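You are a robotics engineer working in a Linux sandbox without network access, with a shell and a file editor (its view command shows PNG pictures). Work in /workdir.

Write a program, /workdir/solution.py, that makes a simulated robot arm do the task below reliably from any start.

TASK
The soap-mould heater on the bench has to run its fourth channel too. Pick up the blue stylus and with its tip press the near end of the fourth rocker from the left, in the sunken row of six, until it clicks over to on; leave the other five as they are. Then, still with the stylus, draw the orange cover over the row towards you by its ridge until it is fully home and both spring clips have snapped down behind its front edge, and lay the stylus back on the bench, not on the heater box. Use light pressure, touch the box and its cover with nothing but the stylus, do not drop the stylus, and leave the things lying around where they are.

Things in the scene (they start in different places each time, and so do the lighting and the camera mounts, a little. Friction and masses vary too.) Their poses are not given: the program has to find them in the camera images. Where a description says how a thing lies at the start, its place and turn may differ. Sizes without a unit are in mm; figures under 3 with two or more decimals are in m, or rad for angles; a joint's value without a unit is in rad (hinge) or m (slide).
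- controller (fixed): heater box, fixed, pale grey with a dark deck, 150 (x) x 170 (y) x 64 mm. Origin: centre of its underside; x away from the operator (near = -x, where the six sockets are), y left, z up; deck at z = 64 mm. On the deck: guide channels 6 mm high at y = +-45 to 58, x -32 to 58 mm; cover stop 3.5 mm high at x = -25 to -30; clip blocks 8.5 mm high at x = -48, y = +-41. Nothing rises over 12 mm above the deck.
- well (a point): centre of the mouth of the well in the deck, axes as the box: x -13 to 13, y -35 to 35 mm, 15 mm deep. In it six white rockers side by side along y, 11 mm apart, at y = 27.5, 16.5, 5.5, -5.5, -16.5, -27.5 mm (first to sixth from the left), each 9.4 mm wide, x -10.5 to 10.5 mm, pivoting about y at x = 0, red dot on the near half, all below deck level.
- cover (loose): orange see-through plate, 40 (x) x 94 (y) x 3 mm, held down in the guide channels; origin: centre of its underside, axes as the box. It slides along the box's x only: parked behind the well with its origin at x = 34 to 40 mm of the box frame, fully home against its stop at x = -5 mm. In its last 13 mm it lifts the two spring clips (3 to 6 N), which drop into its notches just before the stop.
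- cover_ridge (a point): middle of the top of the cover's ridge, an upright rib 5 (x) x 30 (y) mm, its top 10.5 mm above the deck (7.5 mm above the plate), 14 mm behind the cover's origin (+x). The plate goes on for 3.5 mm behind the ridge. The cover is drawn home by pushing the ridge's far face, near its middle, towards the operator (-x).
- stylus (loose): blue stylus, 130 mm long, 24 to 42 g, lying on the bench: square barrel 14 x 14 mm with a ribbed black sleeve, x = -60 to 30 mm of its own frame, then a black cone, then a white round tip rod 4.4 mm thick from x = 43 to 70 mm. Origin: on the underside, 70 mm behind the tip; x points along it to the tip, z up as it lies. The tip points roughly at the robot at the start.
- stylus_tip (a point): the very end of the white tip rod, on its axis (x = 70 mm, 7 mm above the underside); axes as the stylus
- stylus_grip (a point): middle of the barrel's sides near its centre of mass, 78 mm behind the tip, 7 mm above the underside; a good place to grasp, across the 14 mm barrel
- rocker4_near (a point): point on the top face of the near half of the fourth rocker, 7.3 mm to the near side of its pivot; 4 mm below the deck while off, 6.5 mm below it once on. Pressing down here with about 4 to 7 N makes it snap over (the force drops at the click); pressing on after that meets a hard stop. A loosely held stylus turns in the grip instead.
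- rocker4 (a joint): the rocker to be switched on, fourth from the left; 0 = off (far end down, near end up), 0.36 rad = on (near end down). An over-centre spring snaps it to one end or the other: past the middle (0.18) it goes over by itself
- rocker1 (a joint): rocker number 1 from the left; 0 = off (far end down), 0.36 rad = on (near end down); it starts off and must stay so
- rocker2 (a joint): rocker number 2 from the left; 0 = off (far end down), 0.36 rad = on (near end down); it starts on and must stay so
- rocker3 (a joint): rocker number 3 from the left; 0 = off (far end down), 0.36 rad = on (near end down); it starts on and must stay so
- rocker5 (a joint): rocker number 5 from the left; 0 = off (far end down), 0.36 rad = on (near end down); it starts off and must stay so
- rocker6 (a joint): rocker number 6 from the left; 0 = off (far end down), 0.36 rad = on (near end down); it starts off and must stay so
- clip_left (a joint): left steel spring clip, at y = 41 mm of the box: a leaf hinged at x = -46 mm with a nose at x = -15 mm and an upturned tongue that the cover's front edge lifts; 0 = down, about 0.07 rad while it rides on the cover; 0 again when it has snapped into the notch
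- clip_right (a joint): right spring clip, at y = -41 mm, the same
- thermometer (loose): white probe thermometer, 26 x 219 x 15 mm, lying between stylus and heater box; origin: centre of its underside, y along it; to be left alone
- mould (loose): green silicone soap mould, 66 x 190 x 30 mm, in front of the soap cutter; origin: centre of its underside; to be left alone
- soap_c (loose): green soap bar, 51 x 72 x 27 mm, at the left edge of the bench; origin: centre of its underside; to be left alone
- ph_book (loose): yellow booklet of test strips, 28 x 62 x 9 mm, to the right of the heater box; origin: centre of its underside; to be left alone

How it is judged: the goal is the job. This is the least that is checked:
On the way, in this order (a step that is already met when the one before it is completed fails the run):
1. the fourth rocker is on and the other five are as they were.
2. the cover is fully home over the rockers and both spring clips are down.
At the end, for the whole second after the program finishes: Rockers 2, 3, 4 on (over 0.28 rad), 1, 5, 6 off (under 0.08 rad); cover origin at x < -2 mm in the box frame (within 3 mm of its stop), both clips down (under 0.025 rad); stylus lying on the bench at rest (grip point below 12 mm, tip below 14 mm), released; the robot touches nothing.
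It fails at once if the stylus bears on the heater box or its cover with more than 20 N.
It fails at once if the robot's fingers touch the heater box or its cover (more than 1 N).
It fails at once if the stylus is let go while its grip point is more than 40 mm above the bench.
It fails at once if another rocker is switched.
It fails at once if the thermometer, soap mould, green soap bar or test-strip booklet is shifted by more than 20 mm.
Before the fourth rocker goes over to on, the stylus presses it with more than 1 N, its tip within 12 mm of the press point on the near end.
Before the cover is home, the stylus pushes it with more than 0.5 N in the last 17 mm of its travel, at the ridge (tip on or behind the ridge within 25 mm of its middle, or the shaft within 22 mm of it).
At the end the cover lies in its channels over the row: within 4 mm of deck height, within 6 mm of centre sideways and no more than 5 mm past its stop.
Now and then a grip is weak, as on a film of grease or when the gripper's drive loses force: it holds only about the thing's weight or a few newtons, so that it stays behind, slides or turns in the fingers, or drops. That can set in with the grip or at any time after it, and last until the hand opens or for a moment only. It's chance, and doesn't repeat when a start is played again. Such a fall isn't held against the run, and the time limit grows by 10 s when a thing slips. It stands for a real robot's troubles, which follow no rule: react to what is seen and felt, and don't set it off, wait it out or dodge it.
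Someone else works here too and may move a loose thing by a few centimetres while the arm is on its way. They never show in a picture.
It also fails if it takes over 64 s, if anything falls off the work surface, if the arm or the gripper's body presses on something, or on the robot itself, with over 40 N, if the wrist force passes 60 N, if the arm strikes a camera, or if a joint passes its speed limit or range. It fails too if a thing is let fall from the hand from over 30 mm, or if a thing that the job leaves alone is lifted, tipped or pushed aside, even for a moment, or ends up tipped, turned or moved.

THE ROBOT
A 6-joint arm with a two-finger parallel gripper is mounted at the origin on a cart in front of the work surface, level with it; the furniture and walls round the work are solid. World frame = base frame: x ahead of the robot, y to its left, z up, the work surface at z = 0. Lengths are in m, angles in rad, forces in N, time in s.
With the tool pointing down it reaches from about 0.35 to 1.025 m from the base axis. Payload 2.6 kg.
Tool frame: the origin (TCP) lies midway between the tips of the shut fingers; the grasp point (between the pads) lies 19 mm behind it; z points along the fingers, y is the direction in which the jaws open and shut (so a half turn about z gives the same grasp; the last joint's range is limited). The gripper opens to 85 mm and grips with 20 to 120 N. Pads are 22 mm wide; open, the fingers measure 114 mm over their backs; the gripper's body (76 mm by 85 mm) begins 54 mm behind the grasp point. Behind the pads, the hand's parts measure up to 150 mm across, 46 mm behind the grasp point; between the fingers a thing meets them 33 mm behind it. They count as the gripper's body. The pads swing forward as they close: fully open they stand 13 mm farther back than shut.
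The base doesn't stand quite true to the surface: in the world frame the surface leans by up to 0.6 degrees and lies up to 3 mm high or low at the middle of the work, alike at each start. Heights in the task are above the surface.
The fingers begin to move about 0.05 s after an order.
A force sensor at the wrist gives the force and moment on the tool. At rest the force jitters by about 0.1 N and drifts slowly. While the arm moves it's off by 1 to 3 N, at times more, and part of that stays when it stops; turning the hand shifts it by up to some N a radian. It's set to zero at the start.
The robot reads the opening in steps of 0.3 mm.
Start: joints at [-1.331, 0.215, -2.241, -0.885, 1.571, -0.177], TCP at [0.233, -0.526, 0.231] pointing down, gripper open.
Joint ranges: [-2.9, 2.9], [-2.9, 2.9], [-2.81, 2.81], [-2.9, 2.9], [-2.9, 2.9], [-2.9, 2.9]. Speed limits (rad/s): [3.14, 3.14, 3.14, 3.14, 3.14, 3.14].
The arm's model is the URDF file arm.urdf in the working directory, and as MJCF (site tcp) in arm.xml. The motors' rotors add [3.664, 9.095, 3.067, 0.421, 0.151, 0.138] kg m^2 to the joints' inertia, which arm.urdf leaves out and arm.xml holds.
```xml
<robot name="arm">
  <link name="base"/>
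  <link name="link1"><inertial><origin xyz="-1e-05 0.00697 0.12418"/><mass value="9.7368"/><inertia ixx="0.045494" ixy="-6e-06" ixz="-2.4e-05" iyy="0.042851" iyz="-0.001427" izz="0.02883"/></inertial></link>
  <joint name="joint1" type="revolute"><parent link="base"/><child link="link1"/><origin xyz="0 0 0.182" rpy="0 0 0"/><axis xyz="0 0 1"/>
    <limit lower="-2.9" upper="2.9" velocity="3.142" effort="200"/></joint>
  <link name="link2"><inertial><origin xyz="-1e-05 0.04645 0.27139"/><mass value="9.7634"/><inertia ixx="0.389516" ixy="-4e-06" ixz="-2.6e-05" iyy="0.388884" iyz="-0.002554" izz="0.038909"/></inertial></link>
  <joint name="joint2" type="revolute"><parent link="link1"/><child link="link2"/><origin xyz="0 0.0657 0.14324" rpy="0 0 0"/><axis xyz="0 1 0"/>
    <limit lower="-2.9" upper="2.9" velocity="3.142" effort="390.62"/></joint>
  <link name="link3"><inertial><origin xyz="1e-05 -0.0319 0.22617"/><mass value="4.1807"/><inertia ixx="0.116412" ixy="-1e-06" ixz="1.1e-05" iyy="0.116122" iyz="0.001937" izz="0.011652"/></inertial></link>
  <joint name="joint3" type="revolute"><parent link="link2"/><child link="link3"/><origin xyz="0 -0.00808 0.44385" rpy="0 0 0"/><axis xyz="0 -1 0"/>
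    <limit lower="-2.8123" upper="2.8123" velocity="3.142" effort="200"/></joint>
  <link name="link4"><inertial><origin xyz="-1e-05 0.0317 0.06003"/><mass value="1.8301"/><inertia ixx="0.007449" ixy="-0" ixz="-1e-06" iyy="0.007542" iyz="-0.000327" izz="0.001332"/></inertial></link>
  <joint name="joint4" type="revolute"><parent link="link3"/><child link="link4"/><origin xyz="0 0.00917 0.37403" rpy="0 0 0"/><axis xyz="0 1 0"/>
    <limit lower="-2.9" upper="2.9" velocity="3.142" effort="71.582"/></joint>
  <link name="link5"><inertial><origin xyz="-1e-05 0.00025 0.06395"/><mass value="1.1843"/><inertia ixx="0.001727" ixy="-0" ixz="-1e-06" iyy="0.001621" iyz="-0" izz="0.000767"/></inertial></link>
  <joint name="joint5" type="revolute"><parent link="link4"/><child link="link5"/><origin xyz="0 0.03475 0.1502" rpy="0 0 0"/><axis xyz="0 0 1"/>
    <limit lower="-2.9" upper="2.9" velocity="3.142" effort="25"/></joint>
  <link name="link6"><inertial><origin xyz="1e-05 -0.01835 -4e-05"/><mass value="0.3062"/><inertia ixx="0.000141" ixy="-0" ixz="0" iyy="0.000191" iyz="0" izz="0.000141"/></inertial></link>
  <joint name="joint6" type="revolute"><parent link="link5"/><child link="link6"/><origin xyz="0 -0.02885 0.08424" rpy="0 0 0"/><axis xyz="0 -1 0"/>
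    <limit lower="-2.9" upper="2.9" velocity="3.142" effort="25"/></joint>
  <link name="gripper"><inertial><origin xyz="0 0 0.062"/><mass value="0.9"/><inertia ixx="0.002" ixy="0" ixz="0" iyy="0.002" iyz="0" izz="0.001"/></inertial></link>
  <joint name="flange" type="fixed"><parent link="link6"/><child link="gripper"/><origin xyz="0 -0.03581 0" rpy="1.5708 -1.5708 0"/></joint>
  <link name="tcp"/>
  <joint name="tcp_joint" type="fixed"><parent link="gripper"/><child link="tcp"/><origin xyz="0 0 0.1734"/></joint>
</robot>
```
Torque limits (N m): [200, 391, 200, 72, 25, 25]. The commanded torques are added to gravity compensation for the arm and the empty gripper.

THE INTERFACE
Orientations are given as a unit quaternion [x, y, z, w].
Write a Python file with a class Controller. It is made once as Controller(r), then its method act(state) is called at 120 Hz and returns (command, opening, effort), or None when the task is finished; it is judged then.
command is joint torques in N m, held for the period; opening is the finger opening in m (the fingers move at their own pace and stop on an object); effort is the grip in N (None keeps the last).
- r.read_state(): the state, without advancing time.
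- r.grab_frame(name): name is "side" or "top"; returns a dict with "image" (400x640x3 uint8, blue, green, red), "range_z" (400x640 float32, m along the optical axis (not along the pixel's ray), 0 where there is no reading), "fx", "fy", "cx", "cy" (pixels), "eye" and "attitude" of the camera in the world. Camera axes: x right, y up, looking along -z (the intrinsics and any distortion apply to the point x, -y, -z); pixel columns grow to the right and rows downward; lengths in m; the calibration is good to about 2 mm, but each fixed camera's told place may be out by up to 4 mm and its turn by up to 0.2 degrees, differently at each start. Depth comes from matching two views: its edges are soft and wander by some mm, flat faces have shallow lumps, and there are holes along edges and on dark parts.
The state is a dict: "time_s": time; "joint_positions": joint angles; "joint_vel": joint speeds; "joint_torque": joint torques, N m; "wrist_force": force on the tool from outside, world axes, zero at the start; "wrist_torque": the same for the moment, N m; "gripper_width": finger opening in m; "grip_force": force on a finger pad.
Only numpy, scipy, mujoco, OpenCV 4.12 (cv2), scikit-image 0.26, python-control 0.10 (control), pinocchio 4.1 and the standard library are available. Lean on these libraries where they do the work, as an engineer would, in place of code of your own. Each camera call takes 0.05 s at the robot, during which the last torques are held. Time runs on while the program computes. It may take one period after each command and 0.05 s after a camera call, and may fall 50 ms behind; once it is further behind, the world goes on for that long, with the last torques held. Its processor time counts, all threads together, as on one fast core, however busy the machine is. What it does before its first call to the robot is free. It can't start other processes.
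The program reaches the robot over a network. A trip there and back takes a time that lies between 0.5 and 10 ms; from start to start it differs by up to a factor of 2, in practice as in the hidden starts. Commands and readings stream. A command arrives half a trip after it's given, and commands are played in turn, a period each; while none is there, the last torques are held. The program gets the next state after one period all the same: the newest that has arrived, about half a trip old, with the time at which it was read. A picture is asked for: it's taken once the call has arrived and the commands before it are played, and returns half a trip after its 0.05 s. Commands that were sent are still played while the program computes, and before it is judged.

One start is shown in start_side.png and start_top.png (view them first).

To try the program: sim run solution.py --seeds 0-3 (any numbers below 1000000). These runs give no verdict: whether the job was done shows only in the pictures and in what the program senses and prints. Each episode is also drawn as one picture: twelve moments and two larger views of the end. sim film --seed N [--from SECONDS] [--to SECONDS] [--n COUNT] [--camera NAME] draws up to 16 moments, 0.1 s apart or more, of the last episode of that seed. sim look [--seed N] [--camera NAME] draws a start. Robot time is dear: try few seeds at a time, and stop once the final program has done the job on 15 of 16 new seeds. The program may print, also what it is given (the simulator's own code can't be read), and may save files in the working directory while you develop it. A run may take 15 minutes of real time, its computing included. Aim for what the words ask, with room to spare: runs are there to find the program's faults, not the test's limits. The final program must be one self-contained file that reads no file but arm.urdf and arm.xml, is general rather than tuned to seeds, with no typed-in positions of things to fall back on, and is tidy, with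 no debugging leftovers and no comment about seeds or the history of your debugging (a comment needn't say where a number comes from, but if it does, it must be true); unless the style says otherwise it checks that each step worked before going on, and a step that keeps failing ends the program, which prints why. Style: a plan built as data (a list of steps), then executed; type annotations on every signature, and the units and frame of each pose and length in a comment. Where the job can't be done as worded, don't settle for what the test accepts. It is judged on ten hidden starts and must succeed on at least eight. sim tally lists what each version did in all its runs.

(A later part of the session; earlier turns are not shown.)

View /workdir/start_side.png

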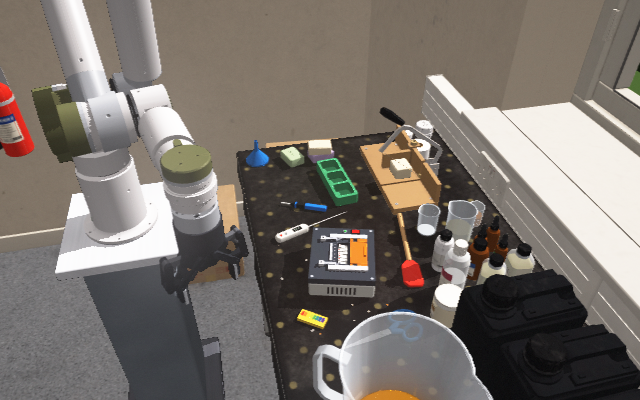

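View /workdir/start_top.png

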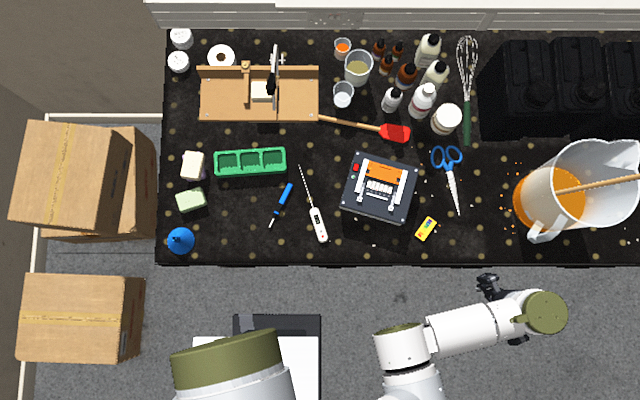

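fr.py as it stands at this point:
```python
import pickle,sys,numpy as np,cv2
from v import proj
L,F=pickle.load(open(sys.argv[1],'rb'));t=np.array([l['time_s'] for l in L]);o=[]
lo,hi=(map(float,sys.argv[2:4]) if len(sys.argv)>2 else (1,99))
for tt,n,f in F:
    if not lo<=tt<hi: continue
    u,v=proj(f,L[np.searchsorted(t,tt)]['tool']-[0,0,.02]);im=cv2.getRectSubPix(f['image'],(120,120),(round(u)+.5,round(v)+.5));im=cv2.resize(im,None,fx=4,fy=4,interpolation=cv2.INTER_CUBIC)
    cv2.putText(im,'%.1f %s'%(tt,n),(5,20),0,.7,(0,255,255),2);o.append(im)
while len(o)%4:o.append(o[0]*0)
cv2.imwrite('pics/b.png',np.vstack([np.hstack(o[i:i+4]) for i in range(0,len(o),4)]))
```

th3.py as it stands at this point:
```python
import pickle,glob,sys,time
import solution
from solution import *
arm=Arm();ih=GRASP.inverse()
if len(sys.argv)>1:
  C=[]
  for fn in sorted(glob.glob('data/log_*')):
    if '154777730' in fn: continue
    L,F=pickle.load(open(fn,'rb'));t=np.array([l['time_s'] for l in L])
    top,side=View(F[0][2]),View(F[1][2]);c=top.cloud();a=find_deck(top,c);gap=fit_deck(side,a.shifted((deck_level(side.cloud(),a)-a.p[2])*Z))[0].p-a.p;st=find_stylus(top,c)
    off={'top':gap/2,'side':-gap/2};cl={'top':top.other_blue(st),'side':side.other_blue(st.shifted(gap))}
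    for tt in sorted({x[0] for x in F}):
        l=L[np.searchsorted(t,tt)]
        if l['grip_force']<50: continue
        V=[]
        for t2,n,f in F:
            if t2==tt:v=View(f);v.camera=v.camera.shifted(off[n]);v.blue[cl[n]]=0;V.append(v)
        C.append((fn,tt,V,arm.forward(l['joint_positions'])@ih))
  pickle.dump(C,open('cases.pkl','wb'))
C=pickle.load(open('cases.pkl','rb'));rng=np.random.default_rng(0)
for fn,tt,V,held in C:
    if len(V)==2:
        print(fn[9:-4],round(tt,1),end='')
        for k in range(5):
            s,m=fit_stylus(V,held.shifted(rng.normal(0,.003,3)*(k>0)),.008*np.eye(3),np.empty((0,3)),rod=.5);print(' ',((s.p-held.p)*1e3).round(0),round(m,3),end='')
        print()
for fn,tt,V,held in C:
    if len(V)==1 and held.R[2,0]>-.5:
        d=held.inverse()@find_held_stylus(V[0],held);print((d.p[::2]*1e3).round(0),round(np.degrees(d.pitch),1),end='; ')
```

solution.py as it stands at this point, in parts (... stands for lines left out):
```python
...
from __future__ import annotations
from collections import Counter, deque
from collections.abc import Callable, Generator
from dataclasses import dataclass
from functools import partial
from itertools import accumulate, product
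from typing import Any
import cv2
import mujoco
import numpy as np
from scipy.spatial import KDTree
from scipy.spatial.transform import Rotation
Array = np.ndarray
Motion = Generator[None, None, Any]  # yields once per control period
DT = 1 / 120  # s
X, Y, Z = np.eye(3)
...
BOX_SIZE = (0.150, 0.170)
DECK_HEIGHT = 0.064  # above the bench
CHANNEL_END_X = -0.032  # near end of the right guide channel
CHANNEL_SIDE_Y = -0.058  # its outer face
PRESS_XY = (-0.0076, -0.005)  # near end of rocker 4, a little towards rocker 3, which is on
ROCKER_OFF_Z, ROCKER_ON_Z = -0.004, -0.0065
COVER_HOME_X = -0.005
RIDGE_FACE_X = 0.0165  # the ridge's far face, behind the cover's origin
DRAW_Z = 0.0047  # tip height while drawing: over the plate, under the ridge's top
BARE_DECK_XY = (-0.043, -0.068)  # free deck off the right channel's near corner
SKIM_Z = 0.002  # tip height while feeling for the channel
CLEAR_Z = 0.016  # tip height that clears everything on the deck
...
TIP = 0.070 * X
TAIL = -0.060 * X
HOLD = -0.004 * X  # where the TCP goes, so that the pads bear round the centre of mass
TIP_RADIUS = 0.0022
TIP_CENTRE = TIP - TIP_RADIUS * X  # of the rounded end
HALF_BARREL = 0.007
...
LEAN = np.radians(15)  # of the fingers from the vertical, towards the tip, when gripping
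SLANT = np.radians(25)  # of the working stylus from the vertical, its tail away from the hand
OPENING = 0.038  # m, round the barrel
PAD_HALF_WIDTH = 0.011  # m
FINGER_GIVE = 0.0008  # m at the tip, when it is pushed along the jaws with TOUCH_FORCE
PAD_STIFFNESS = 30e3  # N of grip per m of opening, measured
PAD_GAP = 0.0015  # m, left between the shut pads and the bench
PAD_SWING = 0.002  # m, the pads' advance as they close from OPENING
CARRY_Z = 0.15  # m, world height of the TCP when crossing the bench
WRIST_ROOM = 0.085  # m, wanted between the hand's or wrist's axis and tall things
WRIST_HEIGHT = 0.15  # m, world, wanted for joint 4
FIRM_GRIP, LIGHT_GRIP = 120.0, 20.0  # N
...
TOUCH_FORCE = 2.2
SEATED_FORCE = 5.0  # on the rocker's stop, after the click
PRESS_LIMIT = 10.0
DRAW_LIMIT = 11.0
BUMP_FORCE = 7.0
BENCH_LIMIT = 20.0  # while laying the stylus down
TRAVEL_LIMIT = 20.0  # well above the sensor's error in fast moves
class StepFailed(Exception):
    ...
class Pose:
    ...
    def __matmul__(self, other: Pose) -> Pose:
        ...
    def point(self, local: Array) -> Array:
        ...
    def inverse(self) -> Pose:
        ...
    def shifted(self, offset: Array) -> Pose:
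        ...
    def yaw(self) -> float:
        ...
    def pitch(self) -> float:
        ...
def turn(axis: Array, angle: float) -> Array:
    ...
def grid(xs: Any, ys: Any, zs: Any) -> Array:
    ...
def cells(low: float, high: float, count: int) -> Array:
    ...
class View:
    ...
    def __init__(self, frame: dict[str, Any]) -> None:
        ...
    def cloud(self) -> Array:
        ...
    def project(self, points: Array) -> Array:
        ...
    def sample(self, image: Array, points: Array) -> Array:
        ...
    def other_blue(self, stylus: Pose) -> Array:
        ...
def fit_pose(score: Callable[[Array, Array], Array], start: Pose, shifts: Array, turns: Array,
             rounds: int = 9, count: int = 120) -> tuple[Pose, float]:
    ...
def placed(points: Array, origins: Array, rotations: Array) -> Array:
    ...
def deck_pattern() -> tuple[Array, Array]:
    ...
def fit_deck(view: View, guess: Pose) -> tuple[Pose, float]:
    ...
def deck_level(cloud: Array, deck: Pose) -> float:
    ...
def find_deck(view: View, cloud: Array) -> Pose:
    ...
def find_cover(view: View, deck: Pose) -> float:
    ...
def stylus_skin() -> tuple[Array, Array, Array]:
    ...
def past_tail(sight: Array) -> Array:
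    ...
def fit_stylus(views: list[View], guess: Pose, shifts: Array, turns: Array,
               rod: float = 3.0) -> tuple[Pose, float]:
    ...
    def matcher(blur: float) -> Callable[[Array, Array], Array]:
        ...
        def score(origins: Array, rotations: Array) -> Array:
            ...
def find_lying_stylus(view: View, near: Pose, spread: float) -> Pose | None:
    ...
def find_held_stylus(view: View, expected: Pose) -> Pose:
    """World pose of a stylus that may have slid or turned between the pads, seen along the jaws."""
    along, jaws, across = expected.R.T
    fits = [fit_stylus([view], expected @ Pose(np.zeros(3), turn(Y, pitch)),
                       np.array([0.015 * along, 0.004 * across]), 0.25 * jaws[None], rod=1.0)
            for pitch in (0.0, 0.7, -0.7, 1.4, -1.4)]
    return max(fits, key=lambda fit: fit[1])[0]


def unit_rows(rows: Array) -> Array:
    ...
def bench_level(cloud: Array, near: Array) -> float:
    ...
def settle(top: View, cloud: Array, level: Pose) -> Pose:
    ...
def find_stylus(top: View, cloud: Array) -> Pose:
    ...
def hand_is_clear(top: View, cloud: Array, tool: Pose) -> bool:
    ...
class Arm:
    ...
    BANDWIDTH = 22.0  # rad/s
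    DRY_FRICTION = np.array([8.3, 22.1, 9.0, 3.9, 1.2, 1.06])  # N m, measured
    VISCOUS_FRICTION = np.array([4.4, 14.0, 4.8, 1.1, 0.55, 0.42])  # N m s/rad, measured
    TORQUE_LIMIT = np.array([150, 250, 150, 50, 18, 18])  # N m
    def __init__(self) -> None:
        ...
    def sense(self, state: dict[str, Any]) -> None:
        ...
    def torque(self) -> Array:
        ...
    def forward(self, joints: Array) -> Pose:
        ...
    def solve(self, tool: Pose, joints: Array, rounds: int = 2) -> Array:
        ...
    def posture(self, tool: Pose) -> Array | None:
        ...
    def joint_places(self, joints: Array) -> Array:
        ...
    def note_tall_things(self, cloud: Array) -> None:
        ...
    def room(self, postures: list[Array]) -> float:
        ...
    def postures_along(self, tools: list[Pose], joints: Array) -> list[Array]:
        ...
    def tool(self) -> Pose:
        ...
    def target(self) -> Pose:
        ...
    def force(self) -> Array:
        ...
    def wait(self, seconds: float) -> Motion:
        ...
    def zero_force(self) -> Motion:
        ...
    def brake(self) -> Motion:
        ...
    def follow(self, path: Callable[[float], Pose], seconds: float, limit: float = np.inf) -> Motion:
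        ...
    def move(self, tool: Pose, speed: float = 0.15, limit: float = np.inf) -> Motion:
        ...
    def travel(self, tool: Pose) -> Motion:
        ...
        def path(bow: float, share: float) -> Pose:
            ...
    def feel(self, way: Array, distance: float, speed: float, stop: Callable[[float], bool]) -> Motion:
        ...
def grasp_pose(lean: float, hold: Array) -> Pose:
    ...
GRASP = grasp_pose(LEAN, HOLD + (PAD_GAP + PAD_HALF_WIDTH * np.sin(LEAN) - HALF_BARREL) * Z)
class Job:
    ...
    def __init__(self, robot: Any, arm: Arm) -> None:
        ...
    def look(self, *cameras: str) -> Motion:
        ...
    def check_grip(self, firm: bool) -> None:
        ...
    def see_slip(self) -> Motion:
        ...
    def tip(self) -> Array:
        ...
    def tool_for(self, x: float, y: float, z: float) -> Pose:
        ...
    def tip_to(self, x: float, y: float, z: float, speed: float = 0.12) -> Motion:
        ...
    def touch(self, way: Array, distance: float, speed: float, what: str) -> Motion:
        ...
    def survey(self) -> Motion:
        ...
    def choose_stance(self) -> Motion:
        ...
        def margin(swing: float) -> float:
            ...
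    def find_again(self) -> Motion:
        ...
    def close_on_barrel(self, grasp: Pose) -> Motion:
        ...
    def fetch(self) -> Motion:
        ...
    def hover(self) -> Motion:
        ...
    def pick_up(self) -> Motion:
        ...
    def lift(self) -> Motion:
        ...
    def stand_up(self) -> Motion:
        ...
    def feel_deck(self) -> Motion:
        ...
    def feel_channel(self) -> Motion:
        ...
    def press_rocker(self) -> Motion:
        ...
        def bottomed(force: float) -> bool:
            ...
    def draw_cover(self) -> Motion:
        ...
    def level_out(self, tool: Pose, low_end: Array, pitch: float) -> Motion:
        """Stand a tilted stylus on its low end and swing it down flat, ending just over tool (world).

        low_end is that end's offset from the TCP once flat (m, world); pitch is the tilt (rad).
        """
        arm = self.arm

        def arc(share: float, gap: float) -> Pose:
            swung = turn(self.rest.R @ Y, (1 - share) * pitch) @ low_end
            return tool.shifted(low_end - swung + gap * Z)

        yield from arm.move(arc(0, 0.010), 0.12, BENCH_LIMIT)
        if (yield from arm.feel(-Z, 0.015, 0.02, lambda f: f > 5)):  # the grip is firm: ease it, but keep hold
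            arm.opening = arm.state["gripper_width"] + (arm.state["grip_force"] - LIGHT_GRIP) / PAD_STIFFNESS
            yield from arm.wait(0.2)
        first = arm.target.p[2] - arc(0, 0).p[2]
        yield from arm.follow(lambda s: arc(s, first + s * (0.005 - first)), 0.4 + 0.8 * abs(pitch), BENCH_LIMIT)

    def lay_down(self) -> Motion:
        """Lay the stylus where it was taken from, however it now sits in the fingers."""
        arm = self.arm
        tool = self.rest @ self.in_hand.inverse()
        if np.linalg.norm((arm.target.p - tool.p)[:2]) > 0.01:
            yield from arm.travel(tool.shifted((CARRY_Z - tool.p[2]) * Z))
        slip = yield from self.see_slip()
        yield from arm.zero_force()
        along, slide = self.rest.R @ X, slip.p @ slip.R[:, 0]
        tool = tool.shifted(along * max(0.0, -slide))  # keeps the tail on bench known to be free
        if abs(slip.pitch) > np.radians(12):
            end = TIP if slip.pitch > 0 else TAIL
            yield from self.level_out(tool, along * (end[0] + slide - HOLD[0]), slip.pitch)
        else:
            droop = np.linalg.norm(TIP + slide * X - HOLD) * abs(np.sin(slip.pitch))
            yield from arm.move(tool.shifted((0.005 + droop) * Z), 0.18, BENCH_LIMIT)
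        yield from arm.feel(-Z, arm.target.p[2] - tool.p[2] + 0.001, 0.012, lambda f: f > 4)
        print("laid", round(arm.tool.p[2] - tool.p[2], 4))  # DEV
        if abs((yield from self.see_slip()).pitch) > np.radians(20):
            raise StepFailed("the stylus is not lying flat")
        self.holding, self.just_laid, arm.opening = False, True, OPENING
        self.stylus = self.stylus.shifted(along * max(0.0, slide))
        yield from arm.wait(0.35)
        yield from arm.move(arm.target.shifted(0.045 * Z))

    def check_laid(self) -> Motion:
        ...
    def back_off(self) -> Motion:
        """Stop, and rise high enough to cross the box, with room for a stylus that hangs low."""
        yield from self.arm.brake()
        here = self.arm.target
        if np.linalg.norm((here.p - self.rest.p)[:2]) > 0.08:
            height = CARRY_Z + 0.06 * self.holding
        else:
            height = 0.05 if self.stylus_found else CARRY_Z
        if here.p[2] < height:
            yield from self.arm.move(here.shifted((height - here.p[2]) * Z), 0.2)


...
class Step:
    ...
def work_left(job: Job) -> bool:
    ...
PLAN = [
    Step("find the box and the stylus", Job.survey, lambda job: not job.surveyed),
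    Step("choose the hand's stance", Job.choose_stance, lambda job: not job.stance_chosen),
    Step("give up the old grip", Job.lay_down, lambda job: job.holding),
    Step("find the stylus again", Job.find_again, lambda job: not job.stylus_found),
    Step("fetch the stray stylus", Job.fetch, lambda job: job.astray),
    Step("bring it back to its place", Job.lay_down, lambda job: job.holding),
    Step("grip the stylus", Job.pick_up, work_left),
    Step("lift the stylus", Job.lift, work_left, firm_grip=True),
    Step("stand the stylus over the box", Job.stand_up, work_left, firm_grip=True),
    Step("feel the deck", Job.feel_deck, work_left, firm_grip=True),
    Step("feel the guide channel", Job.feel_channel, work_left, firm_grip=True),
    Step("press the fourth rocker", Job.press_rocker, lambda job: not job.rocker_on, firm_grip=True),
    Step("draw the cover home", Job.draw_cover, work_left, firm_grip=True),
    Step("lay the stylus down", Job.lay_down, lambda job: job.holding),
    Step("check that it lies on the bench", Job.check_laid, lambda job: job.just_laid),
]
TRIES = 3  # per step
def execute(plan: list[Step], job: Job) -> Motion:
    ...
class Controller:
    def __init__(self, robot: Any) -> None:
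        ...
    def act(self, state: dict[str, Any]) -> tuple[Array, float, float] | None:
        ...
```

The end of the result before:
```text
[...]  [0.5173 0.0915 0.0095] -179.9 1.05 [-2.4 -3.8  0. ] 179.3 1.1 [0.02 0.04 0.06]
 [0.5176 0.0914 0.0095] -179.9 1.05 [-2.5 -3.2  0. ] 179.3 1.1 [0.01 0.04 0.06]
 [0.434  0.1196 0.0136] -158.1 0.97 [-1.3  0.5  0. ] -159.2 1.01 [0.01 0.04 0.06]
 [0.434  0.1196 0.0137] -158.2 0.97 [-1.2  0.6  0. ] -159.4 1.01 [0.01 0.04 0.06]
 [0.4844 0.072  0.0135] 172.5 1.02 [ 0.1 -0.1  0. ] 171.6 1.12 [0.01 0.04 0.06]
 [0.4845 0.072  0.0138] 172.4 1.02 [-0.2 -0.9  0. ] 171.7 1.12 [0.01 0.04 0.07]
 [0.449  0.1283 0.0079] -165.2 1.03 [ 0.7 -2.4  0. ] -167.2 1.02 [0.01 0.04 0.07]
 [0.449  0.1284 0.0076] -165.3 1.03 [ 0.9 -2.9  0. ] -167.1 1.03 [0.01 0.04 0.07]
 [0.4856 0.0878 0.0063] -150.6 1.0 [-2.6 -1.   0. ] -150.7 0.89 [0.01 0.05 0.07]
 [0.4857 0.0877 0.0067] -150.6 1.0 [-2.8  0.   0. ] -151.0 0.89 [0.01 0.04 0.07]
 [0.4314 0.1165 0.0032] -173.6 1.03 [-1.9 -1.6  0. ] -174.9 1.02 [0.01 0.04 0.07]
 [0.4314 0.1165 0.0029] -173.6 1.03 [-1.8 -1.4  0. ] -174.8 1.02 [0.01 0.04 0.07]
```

```bash
cd /workdir; python - <<'E'
s=open('solution.py').read()
a='''            height = 0.05 if self.stylus_found else CARRY_Z'''
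assert a in s
s=s.replace(a,'''            height = 0.0 if self.holding else 0.05 if self.stylus_found else CARRY_Z''')
a='''            yield from arm.move(tool.shifted((0.005 + droop) * Z), 0.18, BENCH_LIMIT)'''
assert a in s
s=s.replace(a,'''            gap = np.clip(arm.target.p[2] - tool.p[2], 0, 0.005 + droop)
            yield from arm.move(tool.shifted(gap * Z), 0.18, BENCH_LIMIT)''')
open('solution.py','w').write(s)
E
(cat solution.py tail.py; echo "T0,OPEN=12.6,.03"; cat fault_drop.py) > f1.py; (cat solution.py tail.py; echo "T0,OPEN=19.3,.03"; cat fault_drop.py) > f2.py; cat solution.py tail.py fault_turn.py > f3.py
sim run f1.py --seeds 6 & sim run f2.py --seeds 3 > f2.txt & sim run f3.py --seeds 7 > f3.txt; wait; cat f2.txt f3.txt
```

```text
seed 6: ran (53.5 s, 0.78 s of it while the program computed)
  peaks (forces smoothed over 0.04 s; joint_speed as a share of its limit): {'wrist_N': 11.34, 'joint_speed': 0.7}
  printed:
    data/log_346734437.pkl
      0.0 s  find the box and the stylus
    deck [ 0.5588 -0.317   0.0639] [ 0.0027  0.0078 -0.0001] -16.7
      0.1 s  choose the hand's stance
    stance 0.0 0.0
      0.3 s  grip the stylus
    lying [ 0.0006 -0.0012  0.    ] 158.0 1.04
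    bench True 0.0012
    width 0.010079999999999999 118.81126395385138
      5.3 s  lift the stylus
    in hand [-0.0025  0.      0.0006] -0.9
      6.7 s  stand the stylus over the box
    upright [ 0.003   0.0015 -0.0025] 0.38
      8.2 s  feel the deck
    touch the deck [-42.97 -68.29  -0.08]
     10.5 s  feel the guide channel
    touch the channel's end [-33.98 -55.08   1.76]
     12.7 s  failed: the grip has gone weak
     13.4 s  give up the old grip
     13.4 s  failed: the stylus has slipped out of the fingers
     13.4 s  find the stylus again
    stylus [ 0.4982 -0.4643  0.0072] [54.1 -0. ] True
     14.9 s  fetch the stray stylus
    fetch -0.008 0.0 0.009 0.009003695008647892
    width 0.012599999999999998 42.429301142692566
     21.5 s  bring it back to its place
    in hand [-0.0081  0.     -0.    ] -0.4
    laid 0.0008
    in hand [-0.0075  0.      0.0002] -0.3
     26.2 s  grip the stylus
    lying [-0.0007  0.0021  0.    ] 157.9 1.04
    bench True 0.0
    width 0.010079999999999999 118.79379987716675
     29.3 s  lift the stylus
    in hand [0.0007 0.     0.0007] -0.6
     30.7 s  stand the stylus over the box
    upright [ 0.0036  0.0028 -0.006 ] 0.36
     32.2 s  feel the deck
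    touch the deck [-42.82 -68.24  -0.84]
     34.5 s  feel the guide channel
    touch the channel's end [-33.68 -55.13   1.73]
    touch the channel's side [-15.17 -61.59   2.3 ]
     37.8 s  press the fourth rocker
    touch the rocker [-7.21 -5.36 -3.88]
    press True [-7.53 -5.55 -7.29]
     41.2 s  draw the cover home
    draw 0.0638 True [10.79  0.03  5.93]
    cover -0.0051
     46.8 s  lay the stylus down
    in hand [-0.0148  0.     -0.0036] 8.5
    laid 0.0005
    in hand [0.0003 0.     0.0006] -1.0
     51.9 s  check that it lies on the bench
    lying [-0.0143  0.0074  0.    ] 158.1 1.11
    Done: the fourth rocker is on, the cover is home and the stylus is on the bench.
seed 6 drawn, picture: /workdir/pics/film_24_6.png
1 run
seed 3: ran (56.7 s, 0.77 s of it while the program computed)
  peaks (forces smoothed over 0.04 s; joint_speed as a share of its limit): {'wrist_N': 11.28, 'joint_speed': 0.73}; upsets: ['stylus was moved 25 mm at 1.4 s']
  printed:
    data/log_346749514.pkl
      0.0 s  find the box and the stylus
    deck [ 0.5198 -0.2516  0.0706] [ 0.0026  0.0029 -0.0068] -21.89
      0.1 s  choose the hand's stance
    stance 0.0 0.0
      0.3 s  grip the stylus
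    lying [-0.0125  0.0199  0.    ] 169.4 0.99
    lying [ 0.0001 -0.      0.    ] 169.4 0.97
    bench True -0.0004
    width 0.010079999999999999 118.62320065498352
      6.0 s  lift the stylus
    in hand [ 0.0001  0.     -0.0018] 0.1
      7.4 s  stand the stylus over the box
    upright [ 0.0017 -0.0014 -0.0016] 0.4
      8.9 s  feel the deck
    touch the deck [-42.77 -68.4   -1.11]
     11.2 s  feel the guide channel
    touch the channel's end [-32.39 -55.33   1.87]
    touch the channel's side [-14.88 -60.79   2.28]
     14.7 s  press the fourth rocker
    touch the rocker [-7.01 -5.26 -3.98]
    press True [-7.49 -5.52 -7.26]
     18.1 s  draw the cover home
     19.4 s  failed: the grip has gone weak
     20.0 s  give up the old grip
     20.0 s  failed: the stylus has slipped out of the fingers
     20.0 s  find the stylus again
    stylus [ 0.6391 -0.3457  0.0099] [68.3 -0. ] True
     21.9 s  fetch the stray stylus
    fetch 0.012 0.3 0.009 0.006251119163988046
    width 0.012599999999999998 42.50927925109863
     28.6 s  bring it back to its place
    in hand [ 0.0006  0.     -0.0011] 0.7
    laid 0.0008
    in hand [-0.0004  0.     -0.0042] -0.1
     33.2 s  grip the stylus
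    lying [ 0.0004 -0.0046  0.    ] 169.5 0.99
    bench True 0.0
    width 0.010079999999999999 118.7691662345042
     36.3 s  lift the stylus
    in hand [-0.0007  0.     -0.002 ] -0.0
     37.6 s  stand the stylus over the box
    upright [ 0.0013 -0.0018 -0.0007] 0.4
     39.1 s  feel the deck
    touch the deck [-42.88 -68.33  -1.15]
     41.4 s  feel the guide channel
    touch the channel's end [-33.56 -55.33   1.89]
    touch the channel's side [-14.87 -60.81   2.3 ]
     44.9 s  draw the cover home
    draw 0.0603 True [11.29  0.1   5.9 ]
    cover -0.0049
     50.5 s  lay the stylus down
    in hand [-0.0008  0.     -0.0015] 0.2
    laid 0.0004
    in hand [-0.0028  0.     -0.0038] -0.0
     55.0 s  check that it lies on the bench
    lying [-0.0009 -0.0035  0.    ] 167.9 0.96
    Done: the fourth rocker is on, the cover is home and the stylus is on the bench.
seed 3 drawn, picture: /workdir/pics/film_25_3.png
1 run
seed 7: ran (12.26 s, 0.36 s of it while the program computed)
  peaks (forces smoothed over 0.04 s; joint_speed as a share of its limit): {'wrist_N': 32.59, 'joint_speed': 0.71}
  printed:
    data/log_346732889.pkl
      0.0 s  find the box and the stylus
    deck [ 0.5754 -0.2447  0.0618] [-0.0051  0.002   0.0047] -21.44
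      0.1 s  choose the hand's stance
    stance 24.000000000000004 0.0
      0.4 s  grip the stylus
    lying [-0.0011 -0.0028  0.    ] 148.4 0.96
    bench True 0.0015
    width 0.010079999999999999 118.79778027534485
      5.5 s  lift the stylus
    in hand [-0.0018  0.      0.0031] -30.8
      6.0 s  failed: the stylus has shifted in the fingers
      6.0 s  give up the old grip
    in hand [-0.0017  0.      0.0031] -30.8
      8.5 s  failed: something is in the way
      8.5 s  give up the old grip
    in hand [-0.0034  0.      0.0022] -26.6
      9.0 s  failed: something is in the way
      9.0 s  give up the old grip
    in hand [-0.0032  0.      0.0024] -30.1
     10.9 s  failed: something is in the way
    Giving up: could not give up the old grip in 3 tries (something is in the way).
seed 7 drawn, picture: /workdir/pics/film_23_7.png
1 run
```

```bash
cd /workdir; python - <<'E'
import pickle,numpy as np
L,F=pickle.load(open('data/log_346732889.pkl','rb'))
for l in L[::5]:
    if 7.2<l['time_s']<9.2: print(round(l['time_s'],2),l['f'].round(1),l['tool'].round(4),round(l['gripper_width'],4),round(l['grip_force'],1))
E
python fr.py data/log_346734437.pkl 46 53
```

View /workdir/pics/b.png

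```text
7.24 [ 0.5 -0.2 -0.2] [0.5217 0.0812 0.0495] 0.0101 118.2
7.28 [ 0.5 -0.  -0.1] [0.5216 0.0813 0.0496] 0.0101 118.2
7.33 [-0.   0.3 -0. ] [0.5215 0.0814 0.0497] 0.0101 118.2
7.37 [0.2 0.5 0.1] [0.5216 0.0814 0.0497] 0.0101 118.2
7.41 [0.2 0.  0.2] [0.5217 0.0811 0.0491] 0.0101 118.2
7.45 [ 0.5 -0.2 -0. ] [0.5217 0.081  0.0483] 0.0101 118.2
7.49 [ 0.3  0.1 -0.3] [0.5218 0.0811 0.0475] 0.0101 118.2
7.53 [ 0.1  0.1 -0.1] [0.522  0.0812 0.0467] 0.0101 118.2
7.58 [ 0.5 -0.1  0.1] [0.5221 0.0811 0.0459] 0.0101 118.2
7.62 [0.4 0.  0.2] [0.5221 0.081  0.0451] 0.0101 118.2
7.66 [ 0.8  0.4 -0.2] [0.522  0.0811 0.0442] 0.0101 118.2
7.7 [ 0.2  0.3 -0.1] [0.5218 0.0811 0.0433] 0.0101 118.2
7.74 [ 0.4  0.2 -0.3] [0.5218 0.0811 0.0424] 0.0101 118.2
7.78 [ 0.6 -0.  -0.1] [0.5219 0.0811 0.0417] 0.0101 118.2
7.83 [ 0.6  0.3 -0.1] [0.5219 0.0811 0.0408] 0.0101 118.2
7.87 [0.7 0.3 0.1] [0.5219 0.0811 0.04  ] 0.0101 118.2
7.91 [ 0.3 -0.  -0.2] [0.5219 0.0811 0.0392] 0.0101 118.2
7.95 [ 0.2 -0.1 -0.1] [0.5219 0.0811 0.0383] 0.0101 118.2
7.99 [ 0.4 -0.4  0.3] [0.5219 0.0811 0.0375] 0.0101 118.2
8.03 [ 0.6 -0.4  0.2] [0.5218 0.0811 0.0366] 0.0101 118.2
8.07 [ 0.5 -0.1 -0.1] [0.5218 0.0811 0.0358] 0.0101 118.2
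8.12 [ 0.2 -0.1 -0.4] [0.5218 0.0811 0.0349] 0.0101 118.3
8.16 [-0.6 -0.1  3.5] [0.5218 0.0812 0.0342] 0.0101 118.7
8.2 [-0.1 -0.3  2.3] [0.5218 0.0812 0.0343] 0.0101 118.5
8.24 [ 0.7 -0.6  1.5] [0.5221 0.0811 0.0346] 0.0101 118.2
8.28 [ 1.1 -0.4  2.4] [0.5219 0.0812 0.0343] 0.0101 118.6
8.32 [ 0.8 -0.7  5.8] [0.5216 0.0813 0.0337] 0.0101 119.1
8.37 [ 1.2 -0.8  9.7] [0.5214 0.0816 0.0331] 0.0101 119.5
8.41 [-0.4 -1.  15.7] [0.521  0.0818 0.0323] 0.0101 120.1
8.45 [-0.5 -2.6 22.8] [0.5205 0.0823 0.0313] 0.0101 120.8
8.49 [-0.3 -3.3 28.8] [0.52   0.0827 0.0303] 0.0101 121.8
8.53 [-0.9 -3.  29.5] [0.5201 0.0826 0.0304] 0.0101 121.4
8.7 [-0.6 -3.2 28.2] [0.5202 0.0826 0.0305] 0.0101 121.3
8.74 [-0.7 -3.4 28.9] [0.5201 0.0826 0.0304] 0.0101 121.4
8.78 [-0.7 -3.8 30.1] [0.52   0.0827 0.0303] 0.0101 121.6
8.82 [ 0.1 -0.2  1.3] [0.52   0.0827 0.0301] 0.0101 121.7
8.87 [ 1.2 -0.1  0.3] [0.52   0.0827 0.0302] 0.0101 121.6
8.91 [ 5.5  0.9 -7.2] [0.5202 0.0825 0.0307] 0.0101 121.1
8.95 [  5.7   3.  -16.4] [0.5198 0.0826 0.0322] 0.0101 119.7
8.99 [  2.1   3.5 -25.5] [0.5177 0.0831 0.0341] 0.0101 118.4
9.03 [ -1.2   3.5 -22.4] [0.5169 0.0839 0.0341] 0.0101 119.0
```

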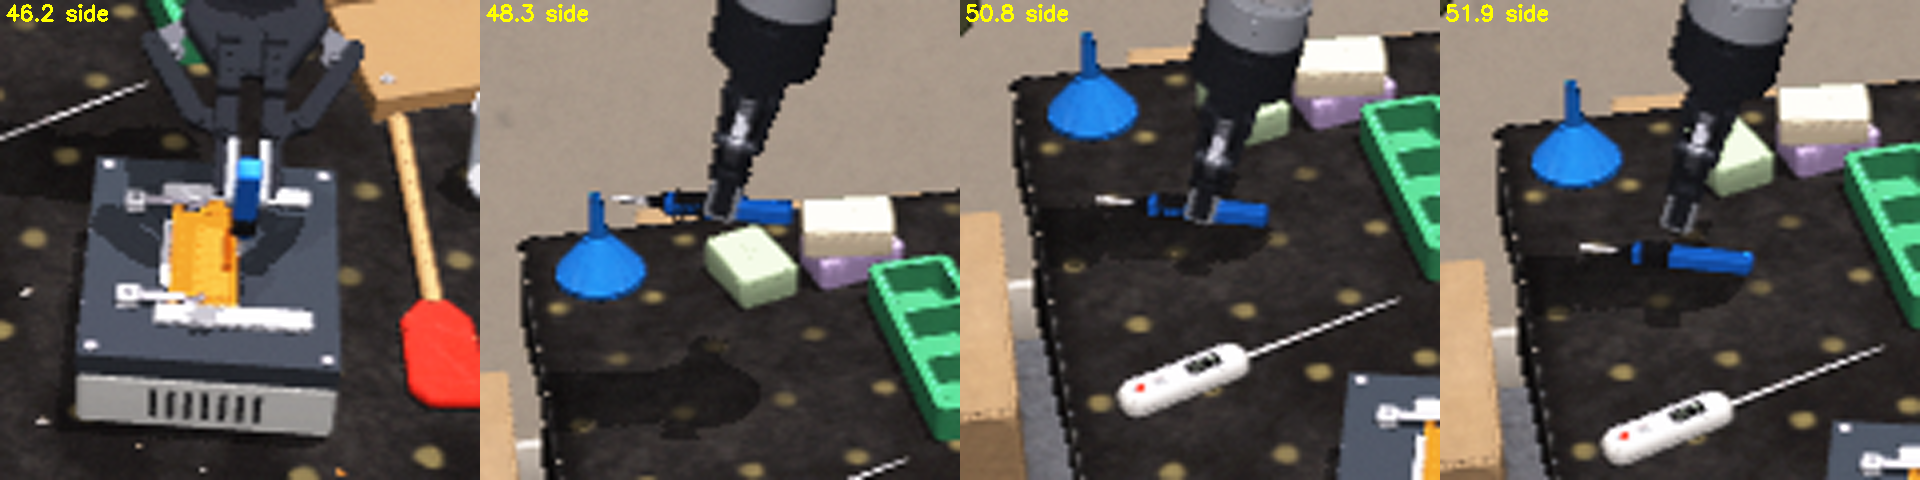

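```bash
cd /workdir; cat > ed.py <<'E'
s=open('solution.py').read()
def rep(a,b):
    global s
    assert s.count(a)==1,(s.count(a),a)
    s=s.replace(a,b)
rep("        if (yield from arm.feel(-Z, 0.015, 0.02, lambda f: f > 5)):  # the grip is firm: ease it, but keep hold",
"        reach = min(0.025, arm.target.p[2] - tool.p[2] - 0.003)\n        if (yield from arm.feel(-Z, reach, 0.02, lambda f: f > 5)):  # the grip is firm: ease it, but keep hold")
rep('''        if here.p[2] < height:
            yield from self.arm.move(here.shifted((height - here.p[2]) * Z), 0.2)''','''        yield from self.arm.move(here.shifted(max(height - here.p[2], 0.004) * Z), 0.2)''')
rep('''            for pitch in (0.0, 0.7, -0.7, 1.4, -1.4)]
''','''            for pitch in (0.0, 0.7, -0.7, 1.4, -1.4)]
    fits.append(fit_stylus([view], expected, 0.003 * np.array([along, across]), 0.02 * jaws[None], rod=1.0))
''')
open('solution.py','w').write(s)
E
python ed.py; sed -i "s/if '154777730' in fn/if '154777730' in fn or '346732889' in fn/" th3.py; python th3.py 1 | tail -1; python - <<'E'
import pickle,cv2
from solution import *
for fn,tt,V,held in pickle.load(open('cases.pkl','rb')):
    if '346734437' in fn and 48<tt<49:
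        v=V[0];u=v.project(held.p).round()
        cv2.imwrite('pics/b.png',np.hstack([cv2.resize(cv2.getRectSubPix(m.astype('f4'),(80,50),tuple(u+.5)),None,fx=9,fy=9,interpolation=0)*255 for m in (v.blue,v.thin_white)]))
E
```

View /workdir/pics/b.png

```text
[-4.  1.] -0.6; [-3.  1.] -0.7; [-16.  -4.] 8.4; [-3.  1.] -0.8; [-2.  1.] -0.9; [1. 1.] -0.6; [ 1. -0.] 0.3; [0. 1.] -1.0; [ 0. -2.] 0.1; [-1. -2.] -0.0; [-1. -1.] 0.2; [-3. -4.] -0.0; [-1. -2.] -0.3; [-0. -2.] -0.1; [-2. -4.] -0.4; [-1. -4.] -0.9; [-0. -4.] -0.3; [-2. -2.] -0.6; [-1. -2.] -0.4; [-2. -2.] -0.3; [-1. -2.] -0.6; [ 1. -2.] -0.7; [-1. -2.] -0.2; [-4.  1.] -0.9; [-3.  0.] -0.4; [-4.  0.] -0.3; [-3. -2.] -0.9; [-2. -2.] -1.1; [-3. -2.] -0.8; 
[ WARN:0@0.304] global loadsave.cpp:1063 imwrite_ Unsupported depth image for selected encoder is fallbacked to CV_8U.
```

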